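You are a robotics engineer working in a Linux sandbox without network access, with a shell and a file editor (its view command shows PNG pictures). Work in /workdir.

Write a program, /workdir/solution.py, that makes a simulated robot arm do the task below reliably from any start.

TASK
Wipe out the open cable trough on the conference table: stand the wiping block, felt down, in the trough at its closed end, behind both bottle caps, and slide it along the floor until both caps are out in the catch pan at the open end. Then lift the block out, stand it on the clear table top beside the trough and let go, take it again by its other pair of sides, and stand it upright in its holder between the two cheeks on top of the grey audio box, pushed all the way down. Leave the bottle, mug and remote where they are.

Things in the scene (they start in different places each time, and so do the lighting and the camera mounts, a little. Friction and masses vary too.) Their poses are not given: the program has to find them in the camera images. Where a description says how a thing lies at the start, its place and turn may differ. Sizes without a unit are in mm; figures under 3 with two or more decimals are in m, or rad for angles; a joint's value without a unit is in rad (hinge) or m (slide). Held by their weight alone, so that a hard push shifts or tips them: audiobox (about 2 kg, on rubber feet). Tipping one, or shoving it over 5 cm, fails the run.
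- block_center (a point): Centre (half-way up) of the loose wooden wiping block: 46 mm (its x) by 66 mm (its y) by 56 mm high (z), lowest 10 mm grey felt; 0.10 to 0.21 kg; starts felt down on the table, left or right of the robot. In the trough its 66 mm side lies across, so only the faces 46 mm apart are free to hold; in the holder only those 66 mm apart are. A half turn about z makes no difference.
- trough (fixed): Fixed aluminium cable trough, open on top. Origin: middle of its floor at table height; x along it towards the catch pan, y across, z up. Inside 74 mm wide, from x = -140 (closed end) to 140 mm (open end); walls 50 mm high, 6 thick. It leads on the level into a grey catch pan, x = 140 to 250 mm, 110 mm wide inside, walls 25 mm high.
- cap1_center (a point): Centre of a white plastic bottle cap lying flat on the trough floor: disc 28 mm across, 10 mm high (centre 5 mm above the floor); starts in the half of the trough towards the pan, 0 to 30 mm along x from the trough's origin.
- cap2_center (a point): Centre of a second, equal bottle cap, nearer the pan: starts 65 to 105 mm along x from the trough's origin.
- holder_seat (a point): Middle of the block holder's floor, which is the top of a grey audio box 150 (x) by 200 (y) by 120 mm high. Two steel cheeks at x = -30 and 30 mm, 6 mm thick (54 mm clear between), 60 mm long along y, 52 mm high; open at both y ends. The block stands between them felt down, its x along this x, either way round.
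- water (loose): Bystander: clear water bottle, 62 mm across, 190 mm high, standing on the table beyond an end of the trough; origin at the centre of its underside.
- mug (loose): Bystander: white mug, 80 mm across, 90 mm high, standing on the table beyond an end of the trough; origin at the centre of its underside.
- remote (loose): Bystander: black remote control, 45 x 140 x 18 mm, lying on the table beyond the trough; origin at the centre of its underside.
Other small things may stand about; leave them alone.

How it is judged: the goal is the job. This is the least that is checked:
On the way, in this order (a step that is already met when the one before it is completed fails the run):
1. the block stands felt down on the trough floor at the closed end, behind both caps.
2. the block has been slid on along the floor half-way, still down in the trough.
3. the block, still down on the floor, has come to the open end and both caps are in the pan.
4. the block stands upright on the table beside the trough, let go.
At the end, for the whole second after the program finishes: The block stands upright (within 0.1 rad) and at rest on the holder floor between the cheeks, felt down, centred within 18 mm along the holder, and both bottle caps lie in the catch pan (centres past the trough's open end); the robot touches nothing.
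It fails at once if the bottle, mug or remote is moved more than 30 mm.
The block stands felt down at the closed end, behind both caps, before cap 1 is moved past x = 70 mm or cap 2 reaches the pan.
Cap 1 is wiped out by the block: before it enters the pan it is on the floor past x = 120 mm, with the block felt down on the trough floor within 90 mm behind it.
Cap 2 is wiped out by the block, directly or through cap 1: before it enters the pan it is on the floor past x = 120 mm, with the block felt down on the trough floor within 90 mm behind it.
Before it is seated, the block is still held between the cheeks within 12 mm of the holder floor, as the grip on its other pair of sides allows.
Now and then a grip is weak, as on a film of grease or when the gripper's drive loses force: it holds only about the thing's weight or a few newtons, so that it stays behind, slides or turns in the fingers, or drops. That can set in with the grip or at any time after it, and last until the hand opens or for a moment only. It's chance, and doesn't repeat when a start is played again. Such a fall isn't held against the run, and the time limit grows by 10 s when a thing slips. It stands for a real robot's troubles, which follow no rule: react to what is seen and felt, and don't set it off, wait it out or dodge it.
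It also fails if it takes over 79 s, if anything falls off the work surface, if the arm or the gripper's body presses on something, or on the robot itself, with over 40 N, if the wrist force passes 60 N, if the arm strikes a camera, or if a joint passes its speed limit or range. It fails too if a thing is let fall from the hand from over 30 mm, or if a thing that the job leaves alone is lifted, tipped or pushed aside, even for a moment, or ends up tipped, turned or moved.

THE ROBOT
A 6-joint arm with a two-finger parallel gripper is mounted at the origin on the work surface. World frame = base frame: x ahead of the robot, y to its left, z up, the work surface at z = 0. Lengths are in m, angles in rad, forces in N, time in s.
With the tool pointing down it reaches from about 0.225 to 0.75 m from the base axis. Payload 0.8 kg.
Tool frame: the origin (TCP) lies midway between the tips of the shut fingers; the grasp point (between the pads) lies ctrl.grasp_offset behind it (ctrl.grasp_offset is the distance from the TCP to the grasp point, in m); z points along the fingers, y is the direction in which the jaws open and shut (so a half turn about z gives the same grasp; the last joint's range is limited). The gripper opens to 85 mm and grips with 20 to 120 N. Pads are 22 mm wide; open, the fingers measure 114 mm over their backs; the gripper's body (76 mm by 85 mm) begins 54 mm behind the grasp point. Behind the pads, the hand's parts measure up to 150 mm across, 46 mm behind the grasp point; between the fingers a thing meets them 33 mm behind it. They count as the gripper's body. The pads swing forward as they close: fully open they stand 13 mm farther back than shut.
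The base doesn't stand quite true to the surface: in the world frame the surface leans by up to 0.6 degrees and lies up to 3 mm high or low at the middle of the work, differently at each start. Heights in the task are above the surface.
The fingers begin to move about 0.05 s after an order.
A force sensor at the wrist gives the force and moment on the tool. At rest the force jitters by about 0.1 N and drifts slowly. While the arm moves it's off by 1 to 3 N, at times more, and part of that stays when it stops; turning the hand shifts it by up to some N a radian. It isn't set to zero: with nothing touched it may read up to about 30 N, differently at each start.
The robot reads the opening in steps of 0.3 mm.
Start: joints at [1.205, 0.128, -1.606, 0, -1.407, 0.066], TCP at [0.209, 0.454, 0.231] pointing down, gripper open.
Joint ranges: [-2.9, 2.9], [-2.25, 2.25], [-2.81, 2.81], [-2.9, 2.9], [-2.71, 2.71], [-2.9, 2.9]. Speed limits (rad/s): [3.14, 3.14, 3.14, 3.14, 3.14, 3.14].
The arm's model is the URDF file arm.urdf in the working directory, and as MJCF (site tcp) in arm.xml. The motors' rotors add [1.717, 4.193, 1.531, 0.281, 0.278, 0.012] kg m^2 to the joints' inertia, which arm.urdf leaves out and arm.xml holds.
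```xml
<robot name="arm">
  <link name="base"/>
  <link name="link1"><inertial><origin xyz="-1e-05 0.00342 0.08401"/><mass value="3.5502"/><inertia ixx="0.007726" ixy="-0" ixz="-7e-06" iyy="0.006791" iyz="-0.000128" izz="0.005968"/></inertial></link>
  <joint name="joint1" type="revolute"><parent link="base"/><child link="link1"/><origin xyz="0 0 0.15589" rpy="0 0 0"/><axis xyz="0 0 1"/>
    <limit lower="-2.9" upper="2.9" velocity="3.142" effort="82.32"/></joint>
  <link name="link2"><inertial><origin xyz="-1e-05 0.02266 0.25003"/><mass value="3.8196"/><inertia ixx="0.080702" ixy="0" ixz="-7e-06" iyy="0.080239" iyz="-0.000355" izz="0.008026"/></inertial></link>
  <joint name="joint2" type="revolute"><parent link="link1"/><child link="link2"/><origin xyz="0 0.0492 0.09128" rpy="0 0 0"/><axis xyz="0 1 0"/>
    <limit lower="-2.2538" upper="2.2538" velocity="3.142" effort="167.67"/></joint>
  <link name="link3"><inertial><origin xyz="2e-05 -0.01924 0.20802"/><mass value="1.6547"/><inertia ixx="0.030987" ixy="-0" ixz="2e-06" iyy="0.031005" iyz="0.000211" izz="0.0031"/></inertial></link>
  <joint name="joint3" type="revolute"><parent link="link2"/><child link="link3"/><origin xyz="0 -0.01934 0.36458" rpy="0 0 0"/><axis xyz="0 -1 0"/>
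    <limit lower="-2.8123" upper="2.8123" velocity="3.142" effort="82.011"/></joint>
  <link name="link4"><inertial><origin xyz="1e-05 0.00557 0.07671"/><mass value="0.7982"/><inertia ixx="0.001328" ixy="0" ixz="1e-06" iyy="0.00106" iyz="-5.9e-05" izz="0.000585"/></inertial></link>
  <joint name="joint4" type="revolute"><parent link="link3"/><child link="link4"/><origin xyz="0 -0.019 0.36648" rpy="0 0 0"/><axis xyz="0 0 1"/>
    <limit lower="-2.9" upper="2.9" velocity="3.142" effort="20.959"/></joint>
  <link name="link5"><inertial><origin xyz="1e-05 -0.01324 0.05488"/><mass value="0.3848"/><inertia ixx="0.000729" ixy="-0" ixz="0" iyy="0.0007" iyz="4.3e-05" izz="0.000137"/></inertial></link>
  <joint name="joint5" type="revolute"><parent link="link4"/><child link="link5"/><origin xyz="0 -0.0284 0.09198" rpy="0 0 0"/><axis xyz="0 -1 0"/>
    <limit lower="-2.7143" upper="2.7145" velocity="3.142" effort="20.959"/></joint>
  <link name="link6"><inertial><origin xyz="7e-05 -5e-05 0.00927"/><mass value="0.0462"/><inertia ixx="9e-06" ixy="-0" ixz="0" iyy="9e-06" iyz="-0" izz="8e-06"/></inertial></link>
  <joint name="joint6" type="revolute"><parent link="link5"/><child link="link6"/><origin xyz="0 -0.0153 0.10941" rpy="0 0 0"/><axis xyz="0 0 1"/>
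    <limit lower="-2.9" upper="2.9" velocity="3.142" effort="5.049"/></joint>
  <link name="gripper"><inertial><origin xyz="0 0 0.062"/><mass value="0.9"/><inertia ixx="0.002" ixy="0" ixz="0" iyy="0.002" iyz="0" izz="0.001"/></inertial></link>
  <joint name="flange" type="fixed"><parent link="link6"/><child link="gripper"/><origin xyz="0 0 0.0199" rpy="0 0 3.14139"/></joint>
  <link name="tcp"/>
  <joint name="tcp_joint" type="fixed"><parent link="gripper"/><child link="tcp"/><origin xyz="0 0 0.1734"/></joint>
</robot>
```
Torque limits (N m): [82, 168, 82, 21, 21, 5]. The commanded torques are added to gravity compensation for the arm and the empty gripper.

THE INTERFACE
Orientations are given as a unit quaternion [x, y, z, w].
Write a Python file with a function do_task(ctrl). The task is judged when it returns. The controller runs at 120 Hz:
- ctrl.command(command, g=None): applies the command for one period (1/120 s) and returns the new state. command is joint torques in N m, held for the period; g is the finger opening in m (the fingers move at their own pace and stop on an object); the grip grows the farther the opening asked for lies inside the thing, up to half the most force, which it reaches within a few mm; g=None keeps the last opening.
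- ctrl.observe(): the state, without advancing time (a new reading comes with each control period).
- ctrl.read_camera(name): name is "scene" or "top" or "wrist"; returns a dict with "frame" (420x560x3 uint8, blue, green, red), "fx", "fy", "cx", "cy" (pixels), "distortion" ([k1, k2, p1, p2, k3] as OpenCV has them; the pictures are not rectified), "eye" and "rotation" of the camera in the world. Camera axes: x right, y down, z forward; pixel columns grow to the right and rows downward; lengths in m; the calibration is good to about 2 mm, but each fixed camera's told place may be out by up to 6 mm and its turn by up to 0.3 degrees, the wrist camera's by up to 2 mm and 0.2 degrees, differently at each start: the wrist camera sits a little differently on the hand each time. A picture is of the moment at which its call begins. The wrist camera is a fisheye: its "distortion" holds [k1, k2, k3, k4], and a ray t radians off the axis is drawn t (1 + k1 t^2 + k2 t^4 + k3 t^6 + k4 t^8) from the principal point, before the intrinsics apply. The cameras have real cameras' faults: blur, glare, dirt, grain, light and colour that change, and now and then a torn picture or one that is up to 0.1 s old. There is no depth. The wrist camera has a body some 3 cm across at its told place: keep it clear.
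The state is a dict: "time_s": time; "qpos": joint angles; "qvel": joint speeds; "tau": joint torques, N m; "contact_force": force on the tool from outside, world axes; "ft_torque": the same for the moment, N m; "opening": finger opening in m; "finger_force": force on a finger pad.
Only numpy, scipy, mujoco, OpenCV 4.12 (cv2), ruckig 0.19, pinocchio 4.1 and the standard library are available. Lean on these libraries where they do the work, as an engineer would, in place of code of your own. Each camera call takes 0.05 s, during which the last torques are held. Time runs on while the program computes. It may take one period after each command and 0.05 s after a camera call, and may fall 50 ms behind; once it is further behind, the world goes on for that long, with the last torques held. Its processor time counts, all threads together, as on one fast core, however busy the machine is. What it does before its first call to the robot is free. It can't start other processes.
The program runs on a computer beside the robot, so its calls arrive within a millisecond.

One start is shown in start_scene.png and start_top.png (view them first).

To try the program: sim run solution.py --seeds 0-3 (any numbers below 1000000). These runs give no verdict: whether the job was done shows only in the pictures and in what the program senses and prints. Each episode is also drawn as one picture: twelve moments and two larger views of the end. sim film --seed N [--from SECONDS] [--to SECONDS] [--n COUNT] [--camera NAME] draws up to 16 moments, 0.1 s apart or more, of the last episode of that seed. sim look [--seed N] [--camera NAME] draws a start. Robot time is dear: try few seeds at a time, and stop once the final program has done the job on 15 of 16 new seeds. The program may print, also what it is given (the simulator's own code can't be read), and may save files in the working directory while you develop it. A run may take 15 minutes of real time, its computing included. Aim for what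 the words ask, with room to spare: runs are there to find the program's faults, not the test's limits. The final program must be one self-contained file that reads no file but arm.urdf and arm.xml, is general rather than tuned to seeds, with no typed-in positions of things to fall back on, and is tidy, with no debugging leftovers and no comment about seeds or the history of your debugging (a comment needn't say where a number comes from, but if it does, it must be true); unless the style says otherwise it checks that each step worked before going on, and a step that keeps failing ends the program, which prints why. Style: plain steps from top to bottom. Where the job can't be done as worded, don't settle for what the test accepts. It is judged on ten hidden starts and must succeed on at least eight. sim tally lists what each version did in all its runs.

```bash
cd /workdir; ls -la; cat arm.xml; sim --help; nproc
```

View /workdir/start_scene.png

View /workdir/start_top.png

```text
total 600
drwxr-xr-x  3 agent agent   4096 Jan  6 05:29 .
drwxr-xr-x 23 root  root    4096 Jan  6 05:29 ..
-rw-r--r--  1 agent agent   3029 Jan  1  1970 arm.urdf
-rw-r--r--  1 agent agent   2066 Jan  1  1970 arm.xml
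drwxr-xr-x  2 agent agent   4096 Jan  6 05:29 pics
-rw-r--r--  1 agent agent 358525 Jan  1  1970 start_scene.png
-rw-r--r--  1 agent agent 230916 Jan  1  1970 start_top.png
<mujoco model="arm">
  <compiler angle="radian" eulerseq="XYZ"/>
  <worldbody>
    <body name="link1" pos="0 0 0.15589" euler="0 0 0">
      <joint name="joint1" axis="0 0 1" range="-2.9 2.9" armature="1.72"/>
      <inertial pos="-1e-05 0.00342 0.08401" mass="3.5502" fullinertia="0.007726 0.006791 0.005968 -0 -7e-06 -0.000128"/>
      <body name="link2" pos="0 0.0492 0.09128" euler="0 0 0">
        <joint name="joint2" axis="0 1 0" range="-2.2538 2.2538" armature="4.19"/>
        <inertial pos="-1e-05 0.02266 0.25003" mass="3.8196" fullinertia="0.080702 0.080239 0.008026 0 -7e-06 -0.000355"/>
        <body name="link3" pos="0 -0.01934 0.36458" euler="0 0 0">
          <joint name="joint3" axis="0 -1 0" range="-2.8123 2.8123" armature="1.53"/>
          <inertial pos="2e-05 -0.01924 0.20802" mass="1.6547" fullinertia="0.030987 0.031005 0.0031 -0 2e-06 0.000211"/>
          <body name="link4" pos="0 -0.019 0.36648" euler="0 0 0">
            <joint name="joint4" axis="0 0 1" range="-2.9 2.9" armature="0.281"/>
            <inertial pos="1e-05 0.00557 0.07671" mass="0.7982" fullinertia="0.001328 0.00106 0.000585 0 1e-06 -5.9e-05"/>
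            <body name="link5" pos="0 -0.0284 0.09198" euler="0 0 0">
              <joint name="joint5" axis="0 -1 0" range="-2.7143 2.7145" armature="0.278"/>
              <inertial pos="1e-05 -0.01324 0.05488" mass="0.3848" fullinertia="0.000729 0.0007 0.000137 -0 0 4.3e-05"/>
              <body name="link6" pos="0 -0.0153 0.10941" euler="0 0 0">
                <joint name="joint6" axis="0 0 1" range="-2.9 2.9" armature="0.0121"/>
                <inertial pos="7e-05 -5e-05 0.00927" mass="0.0462" fullinertia="9e-06 9e-06 8e-06 -0 0 -0"/>
                <body name="gripper" pos="0 0 0.0199" euler="0 0 3.14139">
                  <inertial pos="0 0 0.062" mass="0.9" diaginertia="0.002 0.002 0.001"/>
                  <site name="tcp" pos="0 0 0.1734"/>
                </body>
              </body>
            </body>
          </body>
        </body>
      </body>
    </body>
  </worldbody>
</mujoco>usage: sim [-h] {run,look,film,tally} ...

positional arguments:
  {run,look,film,tally}

options:
  -h, --help            show this help message and exit
4
```

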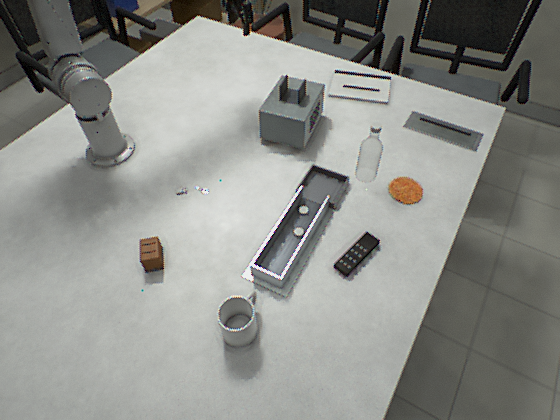

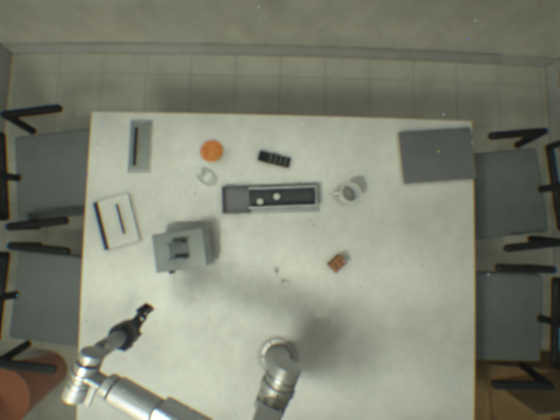

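```bash
cd /workdir; for c in run look film tally; do sim $c --help; done; ls pics; sim look --seed 1; sim look --seed 1 --camera wrist; python -V; ls pics
```

```text
usage: sim run [-h] [--seeds SEEDS] [--film] program

positional arguments:
  program

options:
  -h, --help     show this help message and exit
  --seeds SEEDS
  --film
usage: sim look [-h] [--seed SEED] [--camera CAMERA]

options:
  -h, --help       show this help message and exit
  --seed SEED
  --camera CAMERA
usage: sim film [-h] [--seed SEED] [--from START] [--to STOP] [--n N]
                [--camera CAMERA]

options:
  -h, --help       show this help message and exit
  --seed SEED
  --from START
  --to STOP
  --n N
  --camera CAMERA
usage: sim tally [-h] [program]

positional arguments:
  program

options:
  -h, --help  show this help message and exit
picture: /workdir/pics/look_1.png
picture: /workdir/pics/look_2.png
Python 3.13.15
look_1.png
look_2.png
```

```bash
cd /workdir; for s in 2 3 4 5; do sim look --seed $s; done; python -c "
import cv2,glob
for f in sorted(glob.glob('pics/*')): print(f,cv2.imread(f).shape)"
```

View /workdir/pics/look_1.png

View /workdir/pics/look_2.png

```text
picture: /workdir/pics/look_3.png
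picture: /workdir/pics/look_4.png
picture: /workdir/pics/look_5.png
picture: /workdir/pics/look_6.png
pics/look_1.png (420, 560, 3)
pics/look_2.png (420, 560, 3)
pics/look_3.png (420, 560, 3)
pics/look_4.png (420, 560, 3)
pics/look_5.png (420, 560, 3)
pics/look_6.png (420, 560, 3)
```

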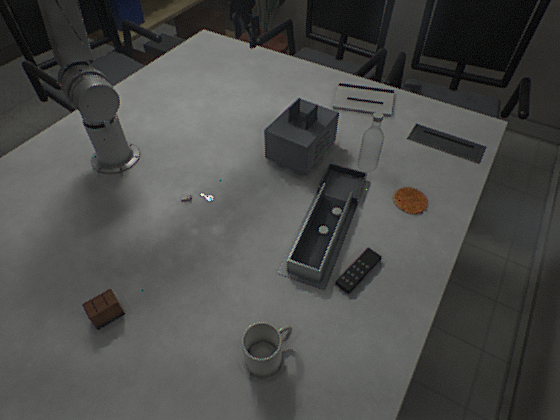

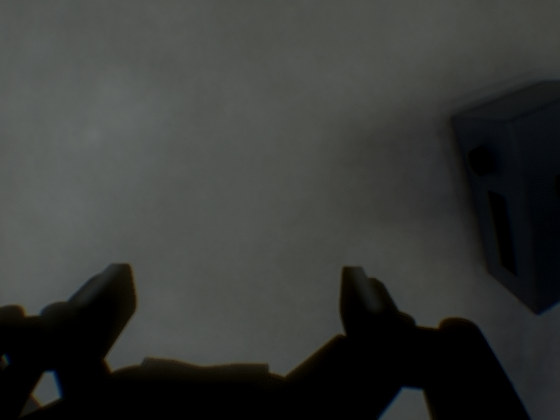

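```bash
cd /workdir; mkdir -p dev data; cat > dev/cap.py <<'E'
import pickle, time, numpy as np
def do_task(ctrl):
    s=ctrl.observe(); print(s, ctrl.grasp_offset, [a for a in dir(ctrl) if not a.startswith('_')])
    d={'s':s}
    for n in ['scene','top','wrist']:
        d[n]=[ctrl.read_camera(n) for i in range(3)]
        print(n,{k:np.round(v,4).tolist() for k,v in d[n][0].items() if k!='frame'})
    print(ctrl.observe())
    pickle.dump(d,open('data/cap_%d.pkl'%(time.time()*1000),'wb'))
E
sim run dev/cap.py --seeds 0-7; ls data pics
```

```text
seed 0: ran (1.75 s)
  peaks (forces smoothed over 0.04 s; joint_speed as a share of its limit): {'wrist_N': 0.03, 'joint_speed': 0.0}
  printed:
    {'time_s': 0.0, 'qpos': array([ 1.20469983e+00,  1.28615674e-01, -1.60729848e+00,  1.36295496e-04,
           -1.40698555e+00,  6.58954313e-02]), 'qvel': array([ 6.74650860e-04, -3.89957620e-04, -1.36082736e-03, -5.64743486e-04,
           -1.12560327e-03, -4.42986344e-05]), 'tau': array([ 7.96755168e-03, -1.56053418e+01,  1.26856994e+01, -5.55748116e-01,
           -2.37052217e-02,  1.50574084e-02]), 'contact_force': array([  6.23224708,  12.15550168, -20.37176344]), 'ft_torque': array([ 0.28722291, -0.36300595, -0.12758523]), 'finger_force': 0.0, 'opening': 0.08533} 0.0187 ['MotionError', 'command', 'grasp_offset', 'observe', 'read_camera']
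    scene {'fx': 403.7717, 'fy': 403.7717, 'cx': 279.5, 'cy': 209.5, 'distortion': [-0.0, 0.0, 0.0, 0.0, 0.0], 'eye': [0.9415, -0.5489, 0.8968], 'rotation': [0.9063, 0.2589, -0.0902, -0.3216]}
    top {'fx': 292.0, 'fy': 292.0, 'cx': 283.0, 'cy': 215.0, 'distortion': [-0.0309, 0.0, 0.0, 0.0, 0.0], 'eye': [0.5169, -0.0114, 1.2353], 'rotation': [-0.7038, 0.7091, -0.0286, 0.0309]}
    wrist {'fx': 366.8875, 'fy': 366.625, 'cx': 279.5, 'cy': 209.5, 'distortion': [-0.012, 0.0, 0.0, 0.0], 'eye': [0.2519, 0.5065, 0.3739], 'rotation': [0.968, -0.2123, -0.0284, 0.1307]}
    {'time_s': 0.45, 'qpos': array([ 1.20470078e+00,  1.28616805e-01, -1.60730228e+00,  1.34782375e-04,
           -1.40698508e+00,  6.59004422e-02]), 'qvel': array([ 0.00162173,  0.00074452,  0.00029865, -0.00083028,  0.00017804,
           -0.00147657]), 'tau': array([-4.95506824e-03, -1.56604215e+01,  1.26813008e+01, -4.77486605e-01,
            1.36386554e-02, -2.29061865e-02]), 'contact_force': array([  6.37044632,  12.12534695, -20.27548947]), 'ft_torque': array([ 0.29658446, -0.3593832 , -0.1334335 ]), 'finger_force': 0.0, 'opening': 0.08533}
seed 1: ran (1.75 s)
  peaks (forces smoothed over 0.04 s; joint_speed as a share of its limit): {'wrist_N': 0.02, 'joint_speed': 0.0}
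  printed:
    {'time_s': 0.0, 'qpos': array([ 1.20470880e+00,  1.28613640e-01, -1.60730425e+00,  1.38463686e-04,
           -1.40698934e+00,  6.59008701e-02]), 'qvel': array([-2.53349670e-04,  2.64050864e-04, -1.16451757e-03, -6.25168158e-05,
            1.45847965e-03,  1.12469279e-03]), 'tau': array([ -0.09110644, -15.49355667,  12.73873417,  -0.56141114,
             0.03408035,   0.0350014 ]), 'contact_force': array([  1.85909007, -11.46190834,  -5.24972737]), 'ft_torque': array([-0.113702  ,  0.05558802, -0.1455878 ]), 'finger_force': 0.0, 'opening': 0.08533} 0.0187 ['MotionError', 'command', 'grasp_offset', 'observe', 'read_camera']
    scene {'fx': 403.7717, 'fy': 403.7717, 'cx': 279.5, 'cy': 209.5, 'distortion': [-0.0, 0.0, 0.0, 0.0, 0.0], 'eye': [0.9513, -0.5649, 0.8562], 'rotation': [0.9015, 0.2501, -0.0948, -0.3402]}
    top {'fx': 292.0, 'fy': 292.0, 'cx': 283.0, 'cy': 215.0, 'distortion': [-0.0309, 0.0, 0.0, 0.0, 0.0], 'eye': [0.5096, 0.0067, 1.2544], 'rotation': [-0.6993, 0.7136, -0.03, 0.0307]}
    wrist {'fx': 366.8875, 'fy': 366.625, 'cx': 279.5, 'cy': 209.5, 'distortion': [-0.012, 0.0, 0.0, 0.0], 'eye': [0.2519, 0.5065, 0.3739], 'rotation': [0.968, -0.2123, -0.0284, 0.1308]}
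    {'time_s': 0.45, 'qpos': array([ 1.20470849e+00,  1.28612406e-01, -1.60730530e+00,  1.40630874e-04,
           -1.40698772e+00,  6.58995873e-02]), 'qvel': array([-1.52986986e-04,  5.46215033e-04, -1.01075852e-03,  6.47561546e-04,
            8.62925156e-04,  8.27189826e-05]), 'tau': array([-1.41804858e-01, -1.55306810e+01,  1.26465319e+01, -4.99892065e-01,
            4.44382388e-02, -6.51976883e-03]), 'contact_force': array([  1.8560492 , -11.47243461,  -4.97843636]), 'ft_torque': array([-0.12875512,  0.04586401, -0.14287353]), 'finger_force': 0.0, 'opening': 0.08533}
seed 2: ran (1.75 s)
  peaks (forces smoothed over 0.04 s; joint_speed as a share of its limit): {'wrist_N': 0.02, 'joint_speed': 0.0}
  printed:
    {'time_s': 0.0, 'qpos': array([ 1.20470317e+00,  1.28618639e-01, -1.60729981e+00,  1.35008483e-04,
           -1.40698672e+00,  6.59025826e-02]), 'qvel': array([-0.00042029, -0.00057375,  0.00083495,  0.00047781,  0.00080823,
           -0.00102934]), 'tau': array([  0.0336233 , -15.72479358,  12.67659057,  -0.55374164,
            -0.02395135,  -0.02699763]), 'contact_force': array([ -0.46438546,  -4.47153011, -17.44888864]), 'ft_torque': array([ 0.17145082,  0.22826931, -0.06147147]), 'finger_force': 0.0, 'opening': 0.08533} 0.0187 ['MotionError', 'command', 'grasp_offset', 'observe', 'read_camera']
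    scene {'fx': 403.7717, 'fy': 403.7717, 'cx': 279.5, 'cy': 209.5, 'distortion': [-0.0, 0.0, 0.0, 0.0, 0.0], 'eye': [0.9591, -0.5439, 0.8793], 'rotation': [0.9071, 0.2586, -0.0962, -0.318]}
    top {'fx': 292.0, 'fy': 292.0, 'cx': 283.0, 'cy': 215.0, 'distortion': [-0.0309, 0.0, 0.0, 0.0, 0.0], 'eye': [0.5084, 0.0142, 1.2583], 'rotation': [0.7118, -0.7009, 0.0387, -0.0257]}
    wrist {'fx': 366.8875, 'fy': 366.625, 'cx': 279.5, 'cy': 209.5, 'distortion': [-0.012, 0.0, 0.0, 0.0], 'eye': [0.2519, 0.5065, 0.3739], 'rotation': [0.968, -0.2123, -0.0284, 0.1307]}
    {'time_s': 0.45, 'qpos': array([ 1.20469812e+00,  1.28618388e-01, -1.60730181e+00,  1.33422223e-04,
           -1.40698513e+00,  6.59001914e-02]), 'qvel': array([ 3.46283145e-04, -1.35800149e-04, -3.07829974e-04, -6.21294199e-05,
            4.08405128e-05,  1.52533864e-04]), 'tau': array([-6.67633241e-03, -1.57469139e+01,  1.26218889e+01, -4.42593358e-01,
            1.44615941e-02, -3.90588153e-02]), 'contact_force': array([ -0.41253495,  -4.35203019, -17.53610665]), 'ft_torque': array([ 0.16503372,  0.22344123, -0.05452105]), 'finger_force': 0.0, 'opening': 0.08533}
seed 3: ran (1.75 s)
  peaks (forces smoothed over 0.04 s; joint_speed as a share of its limit): {'wrist_N': 0.02, 'joint_speed': 0.0}
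  printed:
    {'time_s': 0.0, 'qpos': array([ 1.20469193e+00,  1.28617840e-01, -1.60730216e+00,  1.28541071e-04,
           -1.40698206e+00,  6.58998091e-02]), 'qvel': array([-0.00064152,  0.00069811,  0.00012766,  0.00074534, -0.00026826,
           -0.00071608]), 'tau': array([ 1.41636445e-01, -1.57636913e+01,  1.26713724e+01, -4.94195102e-01,
           -4.49702538e-03, -5.35218610e-03]), 'contact_force': array([ 5.69906963, -0.09508855,  0.39125093]), 'ft_torque': array([-0.00718264, -0.0735005 , -0.03152242]), 'finger_force': 0.0, 'opening': 0.08533} 0.0187 ['MotionError', 'command', 'grasp_offset', 'observe', 'read_camera']
    scene {'fx': 403.7717, 'fy': 403.7717, 'cx': 279.5, 'cy': 209.5, 'distortion': [-0.0, 0.0, 0.0, 0.0, 0.0], 'eye': [0.9511, -0.5558, 0.8838], 'rotation': [0.9059, 0.2631, -0.0893, -0.3195]}
    top {'fx': 292.0, 'fy': 292.0, 'cx': 283.0, 'cy': 215.0, 'distortion': [-0.0309, 0.0, 0.0, 0.0, 0.0], 'eye': [0.5112, 0.0025, 1.2567], 'rotation': [0.7148, -0.6985, 0.0202, -0.0288]}
    wrist {'fx': 366.8875, 'fy': 366.625, 'cx': 279.5, 'cy': 209.5, 'distortion': [-0.012, 0.0, 0.0, 0.0], 'eye': [0.2519, 0.5065, 0.3739], 'rotation': [0.968, -0.2123, -0.0284, 0.1307]}
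    {'time_s': 0.45, 'qpos': array([ 1.20469056e+00,  1.28620086e-01, -1.60730123e+00,  1.29920690e-04,
           -1.40698401e+00,  6.58971221e-02]), 'qvel': array([-0.00100067,  0.0001958 , -0.00140155,  0.00093456, -0.00034365,
           -0.00017867]), 'tau': array([ 1.64667726e-01, -1.57216652e+01,  1.26566935e+01, -5.37992498e-01,
           -2.59217696e-02, -7.12386924e-03]), 'contact_force': array([ 5.54181619, -0.0594572 ,  0.27195342]), 'ft_torque': array([ 0.00147602, -0.07228911, -0.04533187]), 'finger_force': 0.0, 'opening': 0.08533}
seed 4: ran (1.75 s)
  peaks (forces smoothed over 0.04 s; joint_speed as a share of its limit): {'wrist_N': 0.02, 'joint_speed': 0.0}
  printed:
    {'time_s': 0.0, 'qpos': array([ 1.20470669e+00,  1.28613652e-01, -1.60730332e+00,  1.39985133e-04,
           -1.40698914e+00,  6.58997643e-02]), 'qvel': array([-0.00014305,  0.00034513, -0.00040053, -0.0006064 , -0.00062412,
            0.00027525]), 'tau': array([ -0.06442787, -15.55098738,  12.71123636,  -0.54766522,
            -0.03695968,  -0.0205265 ]), 'contact_force': array([-14.10185083,  -1.11379555,  -4.30333703]), 'ft_torque': array([ 0.01657227,  0.43546094, -0.14951243]), 'finger_force': 0.0, 'opening': 0.08533} 0.0187 ['MotionError', 'command', 'grasp_offset', 'observe', 'read_camera']
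    scene {'fx': 403.7717, 'fy': 403.7717, 'cx': 279.5, 'cy': 209.5, 'distortion': [-0.0, 0.0, 0.0, 0.0, 0.0], 'eye': [0.9627, -0.5266, 0.8858], 'rotation': [0.9002, 0.2663, -0.1051, -0.328]}
    top {'fx': 292.0, 'fy': 292.0, 'cx': 283.0, 'cy': 215.0, 'distortion': [-0.0309, 0.0, 0.0, 0.0, 0.0], 'eye': [0.5077, -0.0049, 1.2607], 'rotation': [0.7103, -0.7023, 0.0276, -0.0372]}
    wrist {'fx': 366.8875, 'fy': 366.625, 'cx': 279.5, 'cy': 209.5, 'distortion': [-0.012, 0.0, 0.0, 0.0], 'eye': [0.2519, 0.5065, 0.3739], 'rotation': [0.968, -0.2123, -0.0284, 0.1308]}
    {'time_s': 0.45, 'qpos': array([ 1.20470665e+00,  1.28611177e-01, -1.60730687e+00,  1.39068917e-04,
           -1.40698929e+00,  6.58994048e-02]), 'qvel': array([ 2.18145088e-04,  4.36543001e-04, -4.39711667e-04,  2.83277366e-04,
           -3.40930727e-04, -1.34360930e-05]), 'tau': array([-1.09720844e-01, -1.55248771e+01,  1.26829228e+01, -5.32699131e-01,
           -1.23572337e-02, -3.73787902e-02]), 'contact_force': array([-13.96623284,  -1.01421408,  -4.11686861]), 'ft_torque': array([ 0.02083527,  0.43547518, -0.1546694 ]), 'finger_force': 0.0, 'opening': 0.08533}
seed 5: ran (1.75 s)
  peaks (forces smoothed over 0.04 s; joint_speed as a share of its limit): {'wrist_N': 0.03, 'joint_speed': 0.0}
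  printed:
    {'time_s': 0.0, 'qpos': array([ 1.20470343e+00,  1.28616903e-01, -1.60730101e+00,  1.33395859e-04,
           -1.40698276e+00,  6.58969153e-02]), 'qvel': array([ 3.67966596e-04,  1.44365242e-03, -6.72341858e-04, -1.20394648e-03,
            4.07329265e-04, -6.66679906e-05]), 'tau': array([-4.30354861e-03, -1.58384977e+01,  1.26272048e+01, -5.26187461e-01,
           -6.93201756e-02,  1.75102577e-02]), 'contact_force': array([  2.85525664, -14.32410909,  -2.77416024]), 'ft_torque': array([-0.87165254, -0.29084535,  0.59348334]), 'finger_force': 0.0, 'opening': 0.08533} 0.0187 ['MotionError', 'command', 'grasp_offset', 'observe', 'read_camera']
    scene {'fx': 403.7717, 'fy': 403.7717, 'cx': 279.5, 'cy': 209.5, 'distortion': [-0.0, 0.0, 0.0, 0.0, 0.0], 'eye': [0.9479, -0.5637, 0.8773], 'rotation': [0.904, 0.2568, -0.0851, -0.331]}
    top {'fx': 292.0, 'fy': 292.0, 'cx': 283.0, 'cy': 215.0, 'distortion': [-0.0309, 0.0, 0.0, 0.0, 0.0], 'eye': [0.5094, 0.0072, 1.244], 'rotation': [-0.7009, 0.7121, -0.0314, 0.0247]}
    wrist {'fx': 366.8875, 'fy': 366.625, 'cx': 279.5, 'cy': 209.5, 'distortion': [-0.012, 0.0, 0.0, 0.0], 'eye': [0.2519, 0.5065, 0.3739], 'rotation': [0.968, -0.2123, -0.0284, 0.1307]}
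    {'time_s': 0.45, 'qpos': array([ 1.20470062e+00,  1.28619188e-01, -1.60730367e+00,  1.37436823e-04,
           -1.40698505e+00,  6.59001503e-02]), 'qvel': array([ 4.33606651e-04,  7.67385742e-05,  2.77159686e-04,  2.35358703e-04,
           -2.14824717e-04,  2.45363604e-04]), 'tau': array([ 6.07847475e-03, -1.57226909e+01,  1.26228056e+01, -4.90599211e-01,
           -5.33521539e-02, -3.92864990e-03]), 'contact_force': array([  2.66381479, -14.30599056,  -2.72476298]), 'ft_torque': array([-0.87268361, -0.2789584 ,  0.60139265]), 'finger_force': 0.0, 'opening': 0.08533}
seed 6: ran (1.75 s)
  peaks (forces smoothed over 0.04 s; joint_speed as a share of its limit): {'wrist_N': 0.02, 'joint_speed': 0.0}
  printed:
    {'time_s': 0.0, 'qpos': array([ 1.20470625e+00,  1.28612188e-01, -1.60730352e+00,  1.38896721e-04,
           -1.40699121e+00,  6.59022590e-02]), 'qvel': array([-7.22184667e-04,  1.18404007e-03,  8.13509907e-05, -7.09980723e-04,
           -4.37608886e-04,  3.76425628e-04]), 'tau': array([ -0.1067567 , -15.60709145,  12.70635091,  -0.51696778,
             0.02717471,   0.0168169 ]), 'contact_force': array([-6.41828892, 16.11972133,  1.80906157]), 'ft_torque': array([0.41891038, 0.15124418, 0.06271683]), 'finger_force': 0.0, 'opening': 0.08533} 0.0187 ['MotionError', 'command', 'grasp_offset', 'observe', 'read_camera']
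    scene {'fx': 403.7717, 'fy': 403.7717, 'cx': 279.5, 'cy': 209.5, 'distortion': [-0.0, 0.0, 0.0, 0.0, 0.0], 'eye': [0.9494, -0.5513, 0.8888], 'rotation': [0.9049, 0.2535, -0.0931, -0.329]}
    top {'fx': 292.0, 'fy': 292.0, 'cx': 283.0, 'cy': 215.0, 'distortion': [-0.0309, 0.0, 0.0, 0.0, 0.0], 'eye': [0.5452, -0.0103, 1.25], 'rotation': [0.7113, -0.7023, 0.0217, -0.0214]}
    wrist {'fx': 366.8875, 'fy': 366.625, 'cx': 279.5, 'cy': 209.5, 'distortion': [-0.012, 0.0, 0.0, 0.0], 'eye': [0.2519, 0.5065, 0.3739], 'rotation': [0.968, -0.2123, -0.0284, 0.1308]}
    {'time_s': 0.45, 'qpos': array([ 1.20470927e+00,  1.28615060e-01, -1.60730400e+00,  1.42341329e-04,
           -1.40699091e+00,  6.58985375e-02]), 'qvel': array([ 5.64697596e-05, -3.70193510e-04,  6.82958127e-04,  2.44397602e-04,
            1.79211198e-04,  2.70153358e-04]), 'tau': array([-1.10539631e-01, -1.56271773e+01,  1.26776837e+01, -5.19909831e-01,
            8.59757974e-03, -1.00456828e-01]), 'contact_force': array([-6.55694896, 15.98277124,  1.9853859 ]), 'ft_torque': array([0.40906226, 0.16110229, 0.05958242]), 'finger_force': 0.0, 'opening': 0.08533}
seed 7: ran (1.75 s)
  peaks (forces smoothed over 0.04 s; joint_speed as a share of its limit): {'wrist_N': 0.01, 'joint_speed': 0.0}
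  printed:
    {'time_s': 0.0, 'qpos': array([ 1.20469619e+00,  1.28619811e-01, -1.60730113e+00,  1.29159180e-04,
           -1.40698265e+00,  6.58977396e-02]), 'qvel': array([-5.31303567e-04,  7.81693849e-05,  5.21291675e-05,  1.14116694e-04,
            1.10833052e-03, -8.16811351e-04]), 'tau': array([  0.06766134, -15.75558846,  12.6353039 ,  -0.46327126,
            -0.05689459,  -0.05216638]), 'contact_force': array([  3.37670877, -11.33165728,   1.27583861]), 'ft_torque': array([-0.23393495, -0.0764227 , -0.01109481]), 'finger_force': 0.0, 'opening': 0.08533} 0.0187 ['MotionError', 'command', 'grasp_offset', 'observe', 'read_camera']
    scene {'fx': 403.7717, 'fy': 403.7717, 'cx': 279.5, 'cy': 209.5, 'distortion': [-0.0, 0.0, 0.0, 0.0, 0.0], 'eye': [0.9316, -0.5681, 0.8565], 'rotation': [0.9098, 0.234, -0.0916, -0.3303]}
    top {'fx': 292.0, 'fy': 292.0, 'cx': 283.0, 'cy': 215.0, 'distortion': [-0.0309, 0.0, 0.0, 0.0, 0.0], 'eye': [0.4902, -0.0135, 1.2385], 'rotation': [0.7162, -0.6959, 0.0277, -0.0442]}
    wrist {'fx': 366.8875, 'fy': 366.625, 'cx': 279.5, 'cy': 209.5, 'distortion': [-0.012, 0.0, 0.0, 0.0], 'eye': [0.2519, 0.5065, 0.3739], 'rotation': [0.968, -0.2123, -0.0284, 0.1307]}
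    {'time_s': 0.45, 'qpos': array([ 1.20469998e+00,  1.28618627e-01, -1.60730371e+00,  1.36181902e-04,
           -1.40698303e+00,  6.59001800e-02]), 'qvel': array([ 0.00059416, -0.00091951,  0.00057177, -0.00069111,  0.00107181,
            0.00038453]), 'tau': array([ 4.74845416e-02, -1.57812466e+01,  1.26572187e+01, -5.13714296e-01,
            3.52846887e-03,  2.53077059e-02]), 'contact_force': array([  3.50670254, -11.28345578,   1.19364371]), 'ft_torque': array([-0.24540937, -0.07102408,  0.00548471]), 'finger_force': 0.0, 'opening': 0.08533}
8 run
data:
cap_1799213417899.pkl
cap_1799213417950.pkl
cap_1799213418091.pkl
cap_1799213419127.pkl
cap_1799213422502.pkl
cap_1799213422971.pkl
cap_1799213423603.pkl
cap_1799213424077.pkl

pics:
look_1.png
look_2.png
look_3.png
look_4.png
look_5.png
look_6.png
```

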